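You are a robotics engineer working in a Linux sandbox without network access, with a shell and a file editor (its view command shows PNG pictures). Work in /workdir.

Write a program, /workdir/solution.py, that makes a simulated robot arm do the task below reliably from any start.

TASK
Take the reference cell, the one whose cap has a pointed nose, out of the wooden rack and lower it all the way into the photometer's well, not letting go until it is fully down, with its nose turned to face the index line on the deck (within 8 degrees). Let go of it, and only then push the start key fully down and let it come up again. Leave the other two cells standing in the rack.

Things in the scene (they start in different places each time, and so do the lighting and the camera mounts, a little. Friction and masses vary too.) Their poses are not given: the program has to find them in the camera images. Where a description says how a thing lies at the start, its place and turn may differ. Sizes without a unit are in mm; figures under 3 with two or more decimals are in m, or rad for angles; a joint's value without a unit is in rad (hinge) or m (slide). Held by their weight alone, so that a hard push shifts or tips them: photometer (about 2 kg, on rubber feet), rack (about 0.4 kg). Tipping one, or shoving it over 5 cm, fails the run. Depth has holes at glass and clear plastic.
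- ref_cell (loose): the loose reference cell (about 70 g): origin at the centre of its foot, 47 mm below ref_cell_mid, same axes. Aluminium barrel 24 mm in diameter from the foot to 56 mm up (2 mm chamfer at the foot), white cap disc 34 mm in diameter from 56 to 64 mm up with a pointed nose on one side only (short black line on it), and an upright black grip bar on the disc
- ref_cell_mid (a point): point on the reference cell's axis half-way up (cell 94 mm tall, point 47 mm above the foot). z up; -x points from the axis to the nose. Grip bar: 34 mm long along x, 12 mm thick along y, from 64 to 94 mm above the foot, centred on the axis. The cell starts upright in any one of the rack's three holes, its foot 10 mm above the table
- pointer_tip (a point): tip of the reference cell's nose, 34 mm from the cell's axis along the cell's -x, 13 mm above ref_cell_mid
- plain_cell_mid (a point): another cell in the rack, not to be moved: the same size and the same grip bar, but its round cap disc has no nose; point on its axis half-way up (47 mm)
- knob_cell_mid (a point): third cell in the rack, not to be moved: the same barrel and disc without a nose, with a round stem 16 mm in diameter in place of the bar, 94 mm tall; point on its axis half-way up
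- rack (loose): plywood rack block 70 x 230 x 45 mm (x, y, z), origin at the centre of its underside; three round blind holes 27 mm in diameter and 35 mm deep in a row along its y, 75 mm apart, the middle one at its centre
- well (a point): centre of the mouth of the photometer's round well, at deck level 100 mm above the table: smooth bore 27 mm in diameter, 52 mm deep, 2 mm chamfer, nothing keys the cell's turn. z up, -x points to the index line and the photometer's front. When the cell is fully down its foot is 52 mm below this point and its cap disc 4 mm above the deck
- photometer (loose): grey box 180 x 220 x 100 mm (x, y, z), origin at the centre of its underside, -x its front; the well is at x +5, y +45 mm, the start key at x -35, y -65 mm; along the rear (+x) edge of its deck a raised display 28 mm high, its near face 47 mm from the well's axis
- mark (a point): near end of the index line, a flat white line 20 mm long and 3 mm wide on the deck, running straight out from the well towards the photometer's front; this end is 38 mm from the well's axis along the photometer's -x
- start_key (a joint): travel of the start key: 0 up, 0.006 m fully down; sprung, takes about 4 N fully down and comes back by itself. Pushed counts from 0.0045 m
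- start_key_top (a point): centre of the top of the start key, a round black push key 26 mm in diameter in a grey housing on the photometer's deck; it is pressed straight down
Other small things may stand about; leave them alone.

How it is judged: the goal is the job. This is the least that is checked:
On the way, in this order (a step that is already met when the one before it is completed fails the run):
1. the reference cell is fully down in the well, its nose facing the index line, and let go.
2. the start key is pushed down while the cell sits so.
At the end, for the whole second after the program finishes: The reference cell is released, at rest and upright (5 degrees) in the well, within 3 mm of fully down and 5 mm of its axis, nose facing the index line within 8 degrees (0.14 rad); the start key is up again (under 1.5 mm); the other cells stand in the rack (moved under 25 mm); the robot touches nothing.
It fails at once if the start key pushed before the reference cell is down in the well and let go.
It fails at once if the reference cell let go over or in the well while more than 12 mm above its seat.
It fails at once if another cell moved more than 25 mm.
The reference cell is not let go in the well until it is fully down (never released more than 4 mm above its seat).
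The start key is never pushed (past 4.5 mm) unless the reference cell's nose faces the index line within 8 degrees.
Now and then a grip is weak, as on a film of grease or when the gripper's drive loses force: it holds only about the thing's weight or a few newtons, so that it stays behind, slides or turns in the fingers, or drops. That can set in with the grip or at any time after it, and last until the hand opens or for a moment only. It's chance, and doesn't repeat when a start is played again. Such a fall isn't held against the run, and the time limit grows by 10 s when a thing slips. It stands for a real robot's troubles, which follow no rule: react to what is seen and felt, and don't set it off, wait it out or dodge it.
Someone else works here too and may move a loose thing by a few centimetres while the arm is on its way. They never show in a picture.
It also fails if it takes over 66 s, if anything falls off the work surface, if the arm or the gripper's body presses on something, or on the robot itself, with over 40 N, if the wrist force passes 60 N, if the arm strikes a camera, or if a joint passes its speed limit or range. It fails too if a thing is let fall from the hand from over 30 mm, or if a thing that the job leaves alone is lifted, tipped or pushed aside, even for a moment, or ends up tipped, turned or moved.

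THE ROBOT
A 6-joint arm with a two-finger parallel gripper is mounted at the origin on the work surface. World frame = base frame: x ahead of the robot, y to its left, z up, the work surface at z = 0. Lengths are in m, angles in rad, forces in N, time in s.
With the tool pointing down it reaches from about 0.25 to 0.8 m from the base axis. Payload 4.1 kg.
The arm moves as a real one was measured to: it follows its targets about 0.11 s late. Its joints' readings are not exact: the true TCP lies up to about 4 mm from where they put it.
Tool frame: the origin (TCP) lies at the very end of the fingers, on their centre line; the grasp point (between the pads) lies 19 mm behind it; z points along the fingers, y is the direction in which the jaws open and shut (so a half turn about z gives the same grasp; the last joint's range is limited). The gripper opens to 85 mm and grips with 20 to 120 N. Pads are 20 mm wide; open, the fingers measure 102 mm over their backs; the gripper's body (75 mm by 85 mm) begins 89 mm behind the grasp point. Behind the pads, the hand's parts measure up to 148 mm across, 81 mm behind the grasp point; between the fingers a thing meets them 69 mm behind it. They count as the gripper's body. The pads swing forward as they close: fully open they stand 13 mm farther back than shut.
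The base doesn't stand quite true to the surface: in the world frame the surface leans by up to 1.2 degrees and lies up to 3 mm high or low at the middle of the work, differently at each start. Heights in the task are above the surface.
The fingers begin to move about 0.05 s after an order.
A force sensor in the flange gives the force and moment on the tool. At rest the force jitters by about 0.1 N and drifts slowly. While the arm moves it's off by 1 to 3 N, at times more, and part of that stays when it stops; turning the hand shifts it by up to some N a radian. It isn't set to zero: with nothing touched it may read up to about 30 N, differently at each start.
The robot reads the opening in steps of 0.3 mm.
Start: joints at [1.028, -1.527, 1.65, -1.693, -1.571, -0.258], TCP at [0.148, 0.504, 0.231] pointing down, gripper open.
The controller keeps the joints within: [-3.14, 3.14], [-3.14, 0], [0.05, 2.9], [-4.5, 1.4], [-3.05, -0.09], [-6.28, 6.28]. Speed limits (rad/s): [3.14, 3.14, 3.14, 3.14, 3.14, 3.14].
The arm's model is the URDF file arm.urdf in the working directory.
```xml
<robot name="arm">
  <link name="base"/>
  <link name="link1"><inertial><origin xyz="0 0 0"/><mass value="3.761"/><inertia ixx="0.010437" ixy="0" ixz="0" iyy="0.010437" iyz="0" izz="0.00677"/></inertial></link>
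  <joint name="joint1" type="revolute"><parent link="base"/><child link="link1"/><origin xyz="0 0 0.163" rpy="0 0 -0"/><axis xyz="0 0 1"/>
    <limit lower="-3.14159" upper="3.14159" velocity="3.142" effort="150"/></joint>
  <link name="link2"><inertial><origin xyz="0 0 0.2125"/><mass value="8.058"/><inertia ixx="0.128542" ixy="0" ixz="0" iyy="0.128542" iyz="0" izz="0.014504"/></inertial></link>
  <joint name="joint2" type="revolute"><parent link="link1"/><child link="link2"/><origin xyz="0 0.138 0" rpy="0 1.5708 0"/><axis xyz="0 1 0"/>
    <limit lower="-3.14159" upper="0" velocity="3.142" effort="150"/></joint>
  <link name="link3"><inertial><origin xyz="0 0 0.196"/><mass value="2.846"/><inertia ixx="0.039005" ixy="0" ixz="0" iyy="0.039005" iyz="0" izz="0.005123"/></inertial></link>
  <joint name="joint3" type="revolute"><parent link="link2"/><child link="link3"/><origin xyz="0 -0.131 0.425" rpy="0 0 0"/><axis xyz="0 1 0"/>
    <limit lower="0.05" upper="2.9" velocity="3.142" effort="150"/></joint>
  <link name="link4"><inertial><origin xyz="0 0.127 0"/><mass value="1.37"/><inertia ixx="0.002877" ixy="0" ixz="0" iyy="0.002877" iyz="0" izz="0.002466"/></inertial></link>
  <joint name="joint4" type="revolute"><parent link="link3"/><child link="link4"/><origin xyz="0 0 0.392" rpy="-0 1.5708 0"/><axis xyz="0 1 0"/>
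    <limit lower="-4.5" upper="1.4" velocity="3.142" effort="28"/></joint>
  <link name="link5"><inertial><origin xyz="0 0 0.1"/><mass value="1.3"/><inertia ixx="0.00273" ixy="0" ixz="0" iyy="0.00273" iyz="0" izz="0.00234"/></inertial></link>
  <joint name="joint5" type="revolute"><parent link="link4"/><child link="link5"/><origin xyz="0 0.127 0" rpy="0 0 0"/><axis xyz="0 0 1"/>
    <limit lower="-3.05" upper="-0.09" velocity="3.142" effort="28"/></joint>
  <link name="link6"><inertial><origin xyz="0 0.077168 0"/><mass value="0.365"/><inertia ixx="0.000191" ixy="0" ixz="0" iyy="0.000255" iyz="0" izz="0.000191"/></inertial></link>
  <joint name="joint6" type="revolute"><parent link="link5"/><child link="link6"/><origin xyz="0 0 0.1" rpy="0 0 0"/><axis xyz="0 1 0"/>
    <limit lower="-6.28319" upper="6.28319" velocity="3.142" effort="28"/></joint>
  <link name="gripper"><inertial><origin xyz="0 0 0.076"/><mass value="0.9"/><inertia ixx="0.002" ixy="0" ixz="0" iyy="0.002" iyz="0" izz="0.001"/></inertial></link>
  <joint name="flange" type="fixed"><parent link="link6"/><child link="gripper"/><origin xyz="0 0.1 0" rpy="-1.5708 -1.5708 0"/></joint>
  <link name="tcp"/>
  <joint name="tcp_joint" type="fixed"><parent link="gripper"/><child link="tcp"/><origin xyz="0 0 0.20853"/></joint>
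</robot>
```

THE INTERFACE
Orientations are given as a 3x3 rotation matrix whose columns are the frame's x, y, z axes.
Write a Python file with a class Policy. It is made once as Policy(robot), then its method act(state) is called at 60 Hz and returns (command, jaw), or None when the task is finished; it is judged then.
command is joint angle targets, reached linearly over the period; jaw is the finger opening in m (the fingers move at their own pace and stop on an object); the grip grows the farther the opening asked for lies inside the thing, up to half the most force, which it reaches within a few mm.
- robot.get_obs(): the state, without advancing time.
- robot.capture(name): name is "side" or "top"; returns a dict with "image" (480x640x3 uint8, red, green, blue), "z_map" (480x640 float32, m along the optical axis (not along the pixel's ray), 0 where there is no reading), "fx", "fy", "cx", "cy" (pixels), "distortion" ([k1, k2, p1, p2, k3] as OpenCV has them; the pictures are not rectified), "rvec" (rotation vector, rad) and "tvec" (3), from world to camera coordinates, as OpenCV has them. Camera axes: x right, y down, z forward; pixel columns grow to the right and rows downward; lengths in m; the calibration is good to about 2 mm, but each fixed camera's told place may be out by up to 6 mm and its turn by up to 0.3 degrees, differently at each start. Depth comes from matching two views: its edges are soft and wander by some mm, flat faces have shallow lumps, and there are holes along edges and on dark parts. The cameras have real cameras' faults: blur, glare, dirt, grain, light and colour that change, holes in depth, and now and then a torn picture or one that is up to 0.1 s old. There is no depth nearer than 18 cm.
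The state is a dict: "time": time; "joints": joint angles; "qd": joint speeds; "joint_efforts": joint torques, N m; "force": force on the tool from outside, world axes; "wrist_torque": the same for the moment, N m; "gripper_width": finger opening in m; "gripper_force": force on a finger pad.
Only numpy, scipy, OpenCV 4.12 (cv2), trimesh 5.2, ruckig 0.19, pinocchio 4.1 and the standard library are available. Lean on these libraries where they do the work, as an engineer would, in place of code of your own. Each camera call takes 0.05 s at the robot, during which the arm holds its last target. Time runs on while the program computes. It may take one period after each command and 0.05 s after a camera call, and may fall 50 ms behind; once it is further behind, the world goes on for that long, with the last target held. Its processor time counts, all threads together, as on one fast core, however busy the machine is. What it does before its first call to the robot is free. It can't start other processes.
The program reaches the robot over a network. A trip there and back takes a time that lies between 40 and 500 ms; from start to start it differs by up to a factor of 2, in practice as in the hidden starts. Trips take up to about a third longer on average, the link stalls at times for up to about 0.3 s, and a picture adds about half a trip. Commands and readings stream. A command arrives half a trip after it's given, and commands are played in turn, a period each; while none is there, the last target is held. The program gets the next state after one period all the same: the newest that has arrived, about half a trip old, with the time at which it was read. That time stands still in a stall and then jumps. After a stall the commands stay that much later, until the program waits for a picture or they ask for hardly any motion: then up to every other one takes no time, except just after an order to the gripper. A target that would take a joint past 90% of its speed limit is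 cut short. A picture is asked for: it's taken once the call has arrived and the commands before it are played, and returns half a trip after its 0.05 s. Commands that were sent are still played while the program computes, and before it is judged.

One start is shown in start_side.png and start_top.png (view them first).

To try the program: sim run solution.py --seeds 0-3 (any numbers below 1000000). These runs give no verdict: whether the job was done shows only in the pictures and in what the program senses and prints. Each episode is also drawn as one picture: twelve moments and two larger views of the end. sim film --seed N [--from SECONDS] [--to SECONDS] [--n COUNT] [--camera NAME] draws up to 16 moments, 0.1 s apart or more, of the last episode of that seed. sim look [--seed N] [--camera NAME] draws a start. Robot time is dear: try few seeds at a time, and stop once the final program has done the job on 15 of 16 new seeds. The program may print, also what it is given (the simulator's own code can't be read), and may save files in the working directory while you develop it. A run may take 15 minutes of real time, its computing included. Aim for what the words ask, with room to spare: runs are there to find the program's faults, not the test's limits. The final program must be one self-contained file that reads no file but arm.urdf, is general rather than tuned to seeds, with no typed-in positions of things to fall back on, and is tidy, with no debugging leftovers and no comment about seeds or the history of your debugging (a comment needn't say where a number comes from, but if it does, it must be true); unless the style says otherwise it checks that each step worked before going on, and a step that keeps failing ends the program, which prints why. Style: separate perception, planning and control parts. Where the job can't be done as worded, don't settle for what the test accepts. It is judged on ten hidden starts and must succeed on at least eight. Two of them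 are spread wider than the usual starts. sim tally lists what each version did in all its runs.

View /workdir/start_side.png

View /workdir/start_top.png

```bash
cd /workdir; ls -la; sim --help; sim run --help; sim look --help; nproc; python -V; python -c "import matplotlib; print('mpl')"
```

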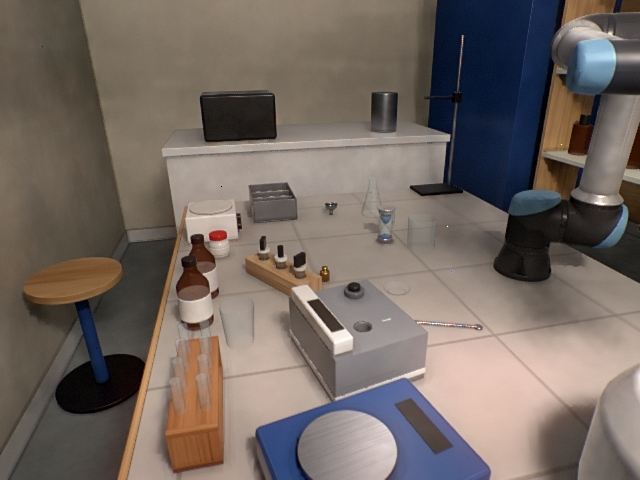

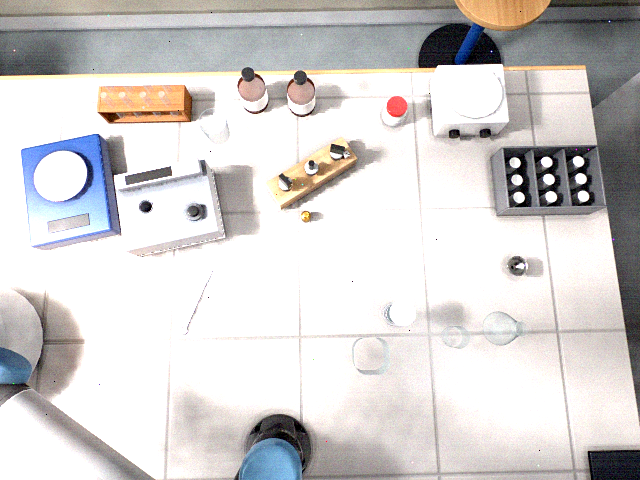

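```text
total 800
drwxr-xr-x  3 agent agent   4096 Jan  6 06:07 .
drwxr-xr-x 23 root  root    4096 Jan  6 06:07 ..
-rw-r--r--  1 agent agent   2854 Jan  1  1970 arm.urdf
drwxr-xr-x  2 agent agent   4096 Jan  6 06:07 pics
-rw-r--r--  1 agent agent 412415 Jan  1  1970 start_side.png
-rw-r--r--  1 agent agent 389015 Jan  1  1970 start_top.png
usage: sim [-h] {run,look,film,tally} ...

positional arguments:
  {run,look,film,tally}

options:
  -h, --help            show this help message and exit
usage: sim run [-h] [--seeds SEEDS] [--film] program

positional arguments:
  program

options:
  -h, --help     show this help message and exit
  --seeds SEEDS
  --film
usage: sim look [-h] [--seed SEED] [--camera CAMERA]

options:
  -h, --help       show this help message and exit
  --seed SEED
  --camera CAMERA
4
Python 3.13.15
Traceback (most recent call last):
  File "<string>", line 1, in <module>
    import matplotlib; print('mpl')
    ^^^^^^^^^^^^^^^^^
ModuleNotFoundError: No module named 'matplotlib'
```

```bash
cd /workdir; mkdir -p data dev; cat > dev/cap.py <<'E'
import pickle,time,os,glob
import numpy as np
class Policy:
    def __init__(s,robot):
        s.r=robot
    def act(s,st):
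        print(st)
        out=[]
        for n in ['top','side']*3:
            c=s.r.capture(n); c['name']=n; out.append(c); print(n,s.r.get_obs()['time'])
        k=len(glob.glob('/workdir/data/cap*.pkl'))
        pickle.dump(out,open('/workdir/data/cap%d.pkl'%k,'wb'))
        print(k,[{a:b for a,b in c.items() if a not in('image','z_map')} for c in out[:2]])
        return None
E
time sim run dev/cap.py --seeds 0-0; ls data pics; sim tally
```

```text
seed 0: ran (2.13 s)
  peaks (forces smoothed over 0.04 s; joint_speed as a share of its limit): {'wrist_N': 0.03, 'joint_speed': 0.0}
  printed:
    {'time': 0.0, 'joints': array([ 1.027896, -1.527096,  1.649604, -1.6932  , -1.5708  , -0.258108]), 'qd': array([ 0.00050012, -0.00035831, -0.00197327, -0.00061946, -0.00197548,
           -0.00012716]), 'joint_efforts': array([-9.46367547e-03, -2.55655782e+01, -2.29247596e+01, -2.50903064e+00,
           -2.79734184e-03,  1.81052768e-03]), 'force': array([  9.37114119,  18.22995128, -30.54911319]), 'wrist_torque': array([ 0.45546202, -0.5708309 , -0.20004482]), 'gripper_force': 0.0, 'gripper_width': 0.08524999999999999}
    top 0.1167
    side 0.2417
    top 0.3833
    side 0.5083
    top 0.6417
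    side 0.8
    0 [{'fx': 489.59, 'fy': 489.59, 'cx': 316.41, 'cy': 217.19, 'distortion': array([0., 0., 0., 0., 0.]), 'rvec': array([ 2.06817026, -2.1214382 ,  0.23076678]), 'tvec': array([-0.09856013,  0.54813656,  1.11790431]), 'name': 'top'}, {'fx': 431.4, 'fy': 430.9333333333333, 'cx': 329.1466666666667, 'cy': 240.1, 'distortion': array([-5.457e-02,  6.415e-02,  2.800e-04, -1.000e-05, -2.073e-02]), 'rvec': array([ 0.21906043,  2.51458774, -1.65776484]), 'tvec': array([0.54874307, 0.10387257, 1.18132265]), 'name': 'side'}]
1 run
data:
cap0.pkl

pics:
version 1, dev/cap.py: 1 runs, on seeds 0; peak wrist force 0 N, highest fall 0 mm, largest shift of a thing to be left alone 0 mm
The program as it stands hasn't run.

real	0m16.329s
user	0m0.034s
sys	0m0.004s
```

```bash
cd /workdir; sed -i 's/print(st)/pass/; s/; print(n,s.r.get_obs().*//; s/print(k,.*/print(k, s.r.get_obs()["time"])/' dev/cap.py; sim run dev/cap.py --seeds 1-7; ls pics data
```

```text
seed 1: ran (2.1 s)
  peaks (forces smoothed over 0.04 s; joint_speed as a share of its limit): {'wrist_N': 0.02, 'joint_speed': 0.0}
  printed:
    3 0.775
seed 2: ran (2.2 s)
  peaks (forces smoothed over 0.04 s; joint_speed as a share of its limit): {'wrist_N': 0.03, 'joint_speed': 0.0}
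  printed:
    1 0.875
seed 3: ran (2.06 s)
  peaks (forces smoothed over 0.04 s; joint_speed as a share of its limit): {'wrist_N': 0.03, 'joint_speed': 0.0}
  printed:
    2 0.7333
seed 4: ran (1.99 s)
  peaks (forces smoothed over 0.04 s; joint_speed as a share of its limit): {'wrist_N': 0.02, 'joint_speed': 0.0}
  printed:
    4 0.675
seed 5: ran (2.29 s)
  peaks (forces smoothed over 0.04 s; joint_speed as a share of its limit): {'wrist_N': 0.03, 'joint_speed': 0.0}
  printed:
    7 0.9667
seed 6: ran (2.09 s)
  peaks (forces smoothed over 0.04 s; joint_speed as a share of its limit): {'wrist_N': 0.02, 'joint_speed': 0.0}
  printed:
    6 0.7667
seed 7: ran (2.06 s)
  peaks (forces smoothed over 0.04 s; joint_speed as a share of its limit): {'wrist_N': 0.02, 'joint_speed': 0.0}
  printed:
    5 0.7333
7 run
data:
cap0.pkl
cap1.pkl
cap2.pkl
cap3.pkl
cap4.pkl
cap5.pkl
cap6.pkl
cap7.pkl

pics:
```

```bash
cd /workdir; cat > dev/v.py <<'E'
import pickle,cv2,numpy as np
for nm,i in (('top',0),('side',1)):
    ims=[]
    for k in range(8):
        c=pickle.load(open(f'data/cap{k}.pkl','rb'))[i]
        R=cv2.Rodrigues(c['rvec'])[0]; print(nm,k,(-R.T@c['tvec']).round(3),c['fx'],c['distortion'])
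        ims.append(c['image'][...,::-1])
    cv2.imwrite(f'pics/all_{nm}.png',np.vstack([np.hstack(ims[j:j+2]) for j in range(0,8,2)]))
E
python dev/v.py
```

View /workdir/pics/all_top.png

View /workdir/pics/all_side.png

```text
top 0 [ 0.276 -0.121  1.212] 489.59 [0. 0. 0. 0. 0.]
top 1 [ 0.265 -0.098  1.234] 489.59 [0. 0. 0. 0. 0.]
top 2 [ 0.258 -0.104  1.229] 489.59 [0. 0. 0. 0. 0.]
top 3 [ 0.279 -0.096  1.235] 489.59 [0. 0. 0. 0. 0.]
top 4 [ 0.274 -0.106  1.24 ] 489.59 [0. 0. 0. 0. 0.]
top 5 [ 0.244 -0.126  1.213] 489.59 [0. 0. 0. 0. 0.]
top 6 [ 0.313 -0.116  1.229] 489.59 [0. 0. 0. 0. 0.]
top 7 [ 0.269 -0.106  1.221] 489.59 [0. 0. 0. 0. 0.]
side 0 [0.747 0.923 0.547] 431.4 [-5.457e-02  6.415e-02  2.800e-04 -1.000e-05 -2.073e-02]
side 1 [0.74  0.939 0.584] 431.4 [-5.457e-02  6.415e-02  2.800e-04 -1.000e-05 -2.073e-02]
side 2 [0.715 0.949 0.541] 431.4 [-5.457e-02  6.415e-02  2.800e-04 -1.000e-05 -2.073e-02]
side 3 [0.755 0.943 0.542] 431.4 [-5.457e-02  6.415e-02  2.800e-04 -1.000e-05 -2.073e-02]
side 4 [0.768 0.918 0.558] 431.4 [-5.457e-02  6.415e-02  2.800e-04 -1.000e-05 -2.073e-02]
side 5 [0.723 0.915 0.573] 431.4 [-5.457e-02  6.415e-02  2.800e-04 -1.000e-05 -2.073e-02]
side 6 [0.754 0.927 0.549] 431.4 [-5.457e-02  6.415e-02  2.800e-04 -1.000e-05 -2.073e-02]
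side 7 [0.729 0.93  0.569] 431.4 [-5.457e-02  6.415e-02  2.800e-04 -1.000e-05 -2.073e-02]
```

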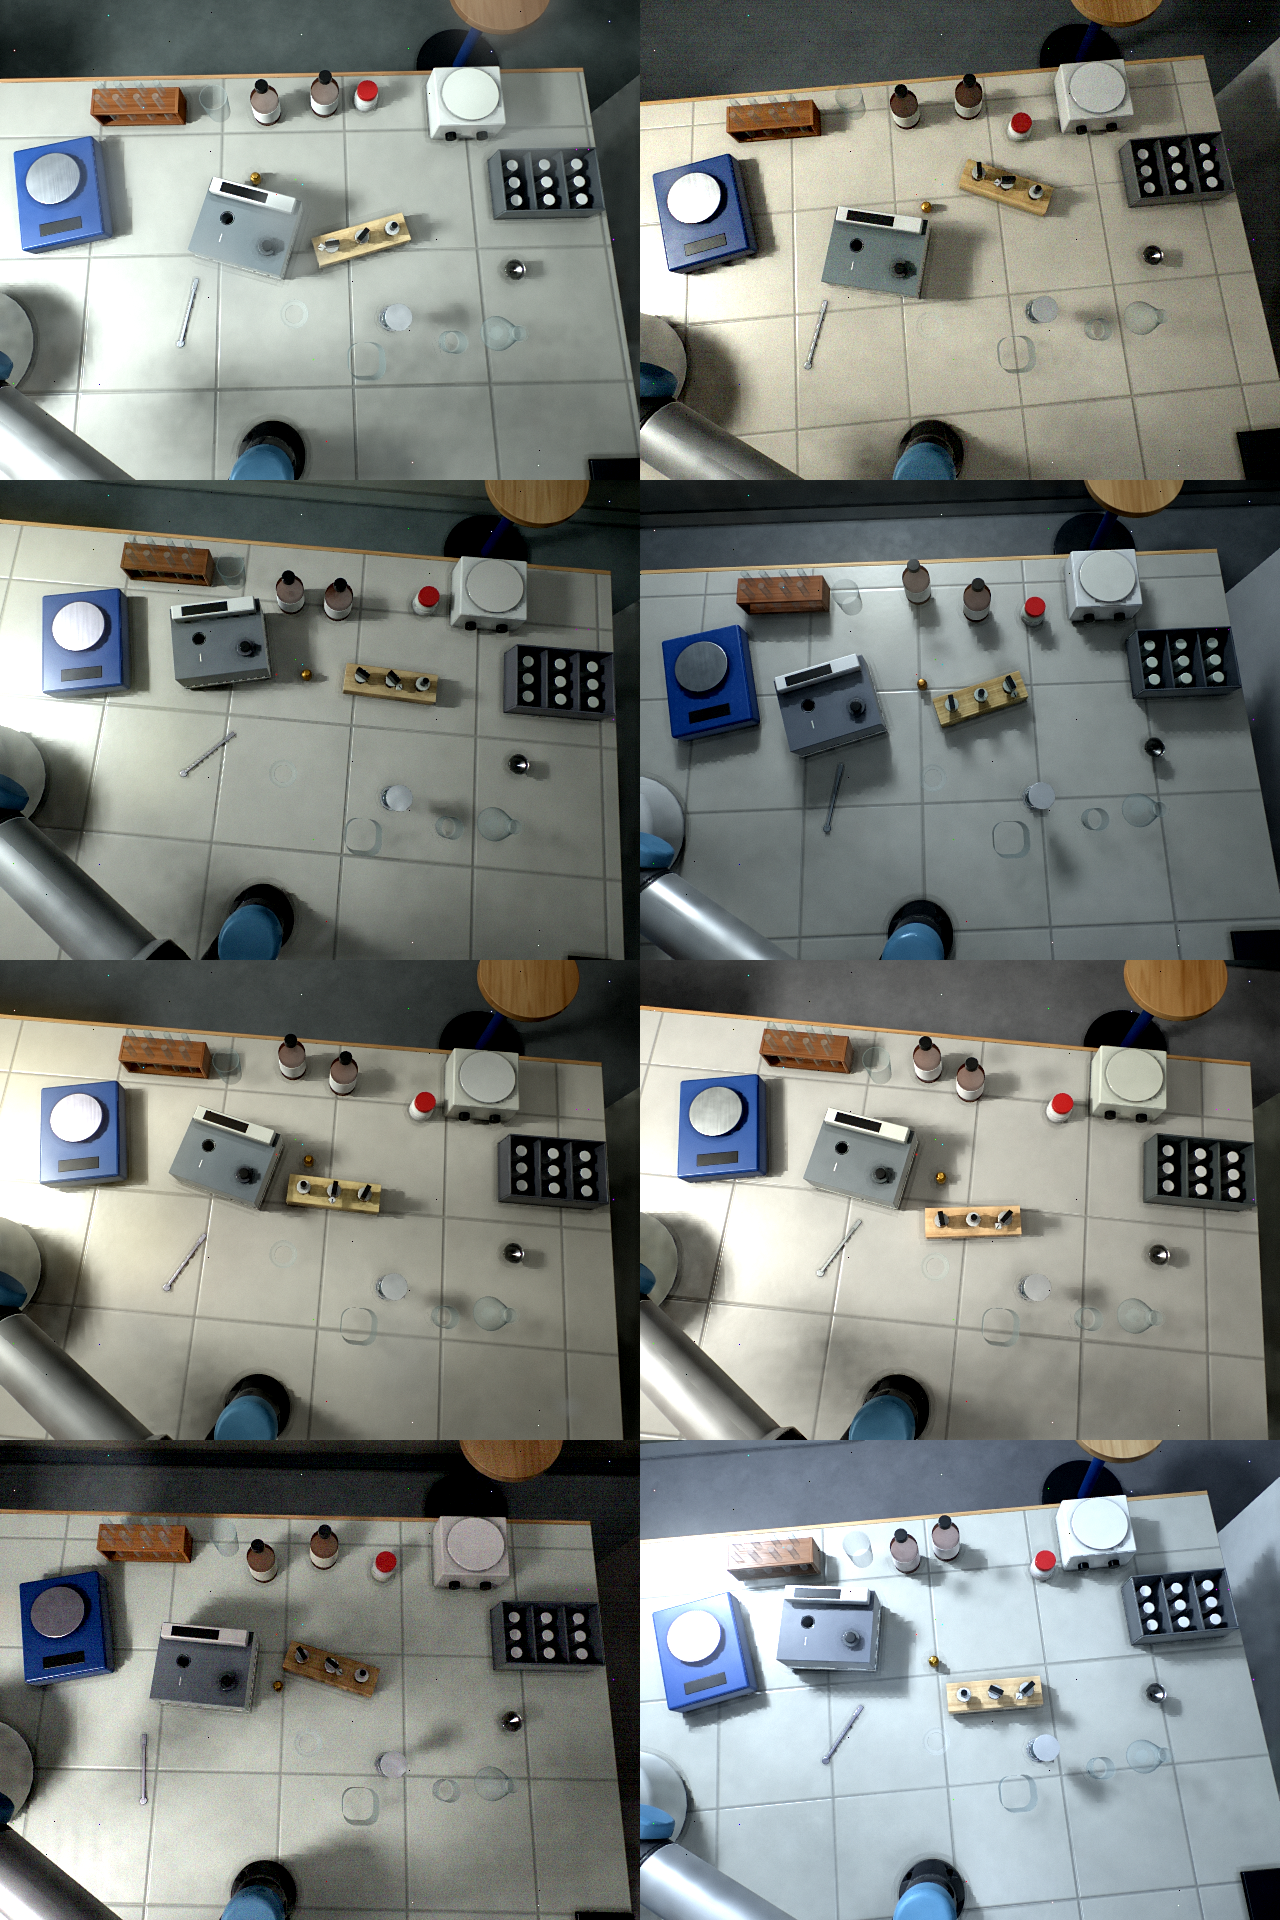

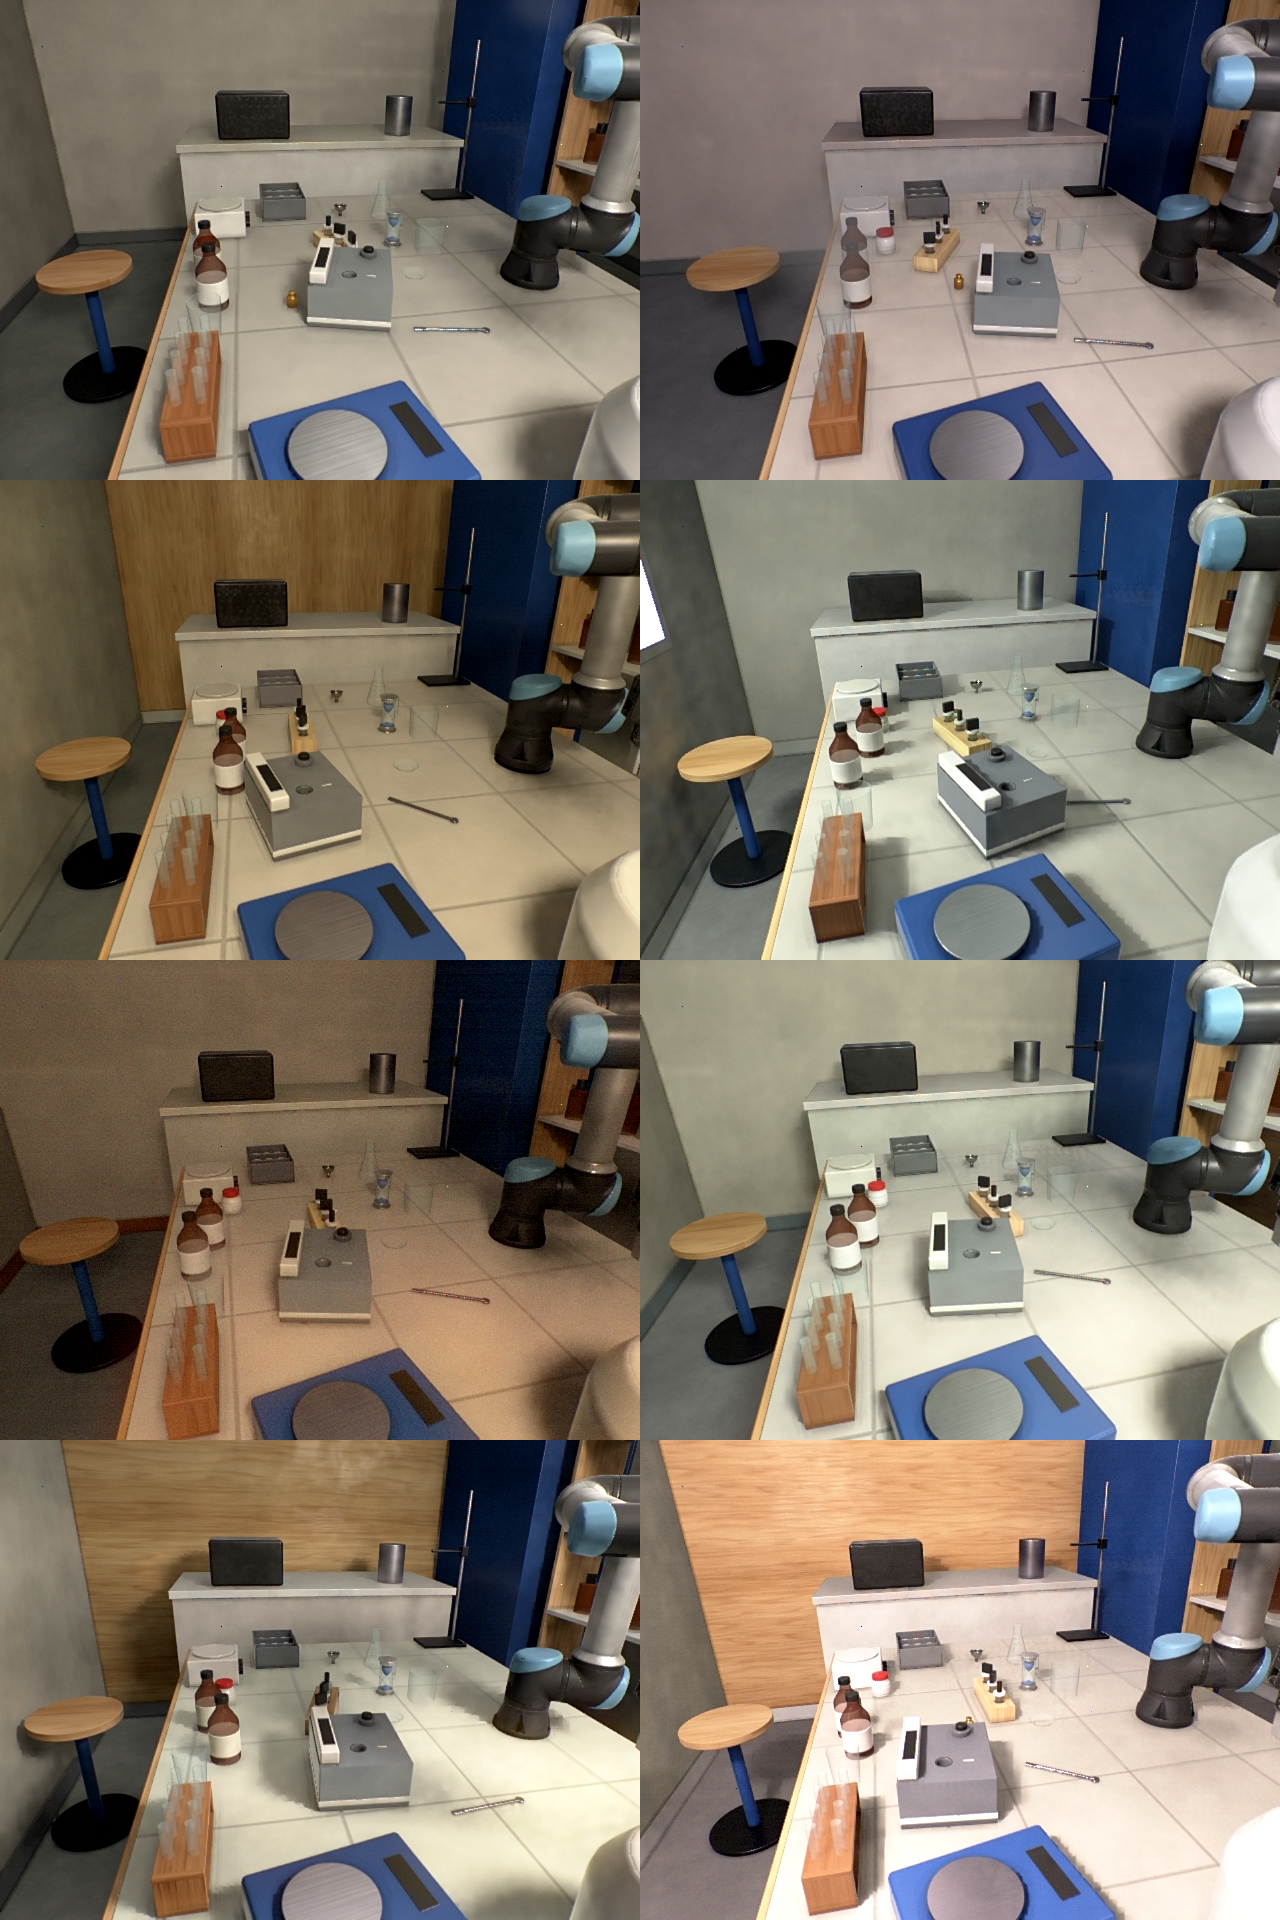

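```bash
cd /workdir; cat > dev/v2.py <<'E'
import pickle,cv2,numpy as np
def cloud(c):
    K=np.array([[c['fx'],0,c['cx']],[0,c['fy'],c['cy']],[0,0,1]])
    u,v=np.meshgrid(np.arange(640.),np.arange(480.))
    n=cv2.undistortPoints(np.stack([u,v],-1).reshape(-1,1,2),K,c['distortion']).reshape(480,640,2)
    z=c['z_map']; P=np.dstack([n*z[...,None],z]); R=cv2.Rodrigues(c['rvec'])[0]
    return (P-c['tvec'])@R
ctr={0:(361,240),1:(365,187),2:(395,203),3:(340,218),4:(333,232),5:(333,260),6:(332,228),7:(355,253)}
rows=[]
for k in range(8):
    cs=pickle.load(open(f'data/cap{k}.pkl','rb'))
    u,v=ctr[k]; sl=np.s_[v-30:v+30,u-55:u+55]
    P=cloud(cs[0]); h=np.clip(P[...,2]/0.12*255,0,255).astype(np.uint8); h=cv2.applyColorMap(h,cv2.COLORMAP_TURBO); h[cs[0]['z_map']==0]=0
    av=np.mean([c['image'] for c in cs[::2]],0).astype(np.uint8)
    f=lambda a,i=cv2.INTER_CUBIC: cv2.resize(a[sl],None,fx=5,fy=5,interpolation=i)
    rows.append(np.hstack([f(cs[0]['image'][...,::-1]),f(av[...,::-1]),f(h,0)]))
cv2.imwrite('pics/z1.png',np.vstack(rows[:4]));cv2.imwrite('pics/z2.png',np.vstack(rows[4:]))
o=[]
for k in (0,6):
  cs=pickle.load(open(f'data/cap{k}.pkl','rb'));r=[]
  for c in cs[:2]:
    P=cloud(c); h=np.clip((P[...,2]+.02)/0.16*255,0,255).astype(np.uint8); h=cv2.applyColorMap(h,cv2.COLORMAP_TURBO); h[c['z_map']==0]=0; r.append(h)
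  o.append(np.hstack(r))
cv2.imwrite('pics/d.png',np.vstack(o))
E
python dev/v2.py
```

View /workdir/pics/z1.png

View /workdir/pics/z2.png

View /workdir/pics/d.png

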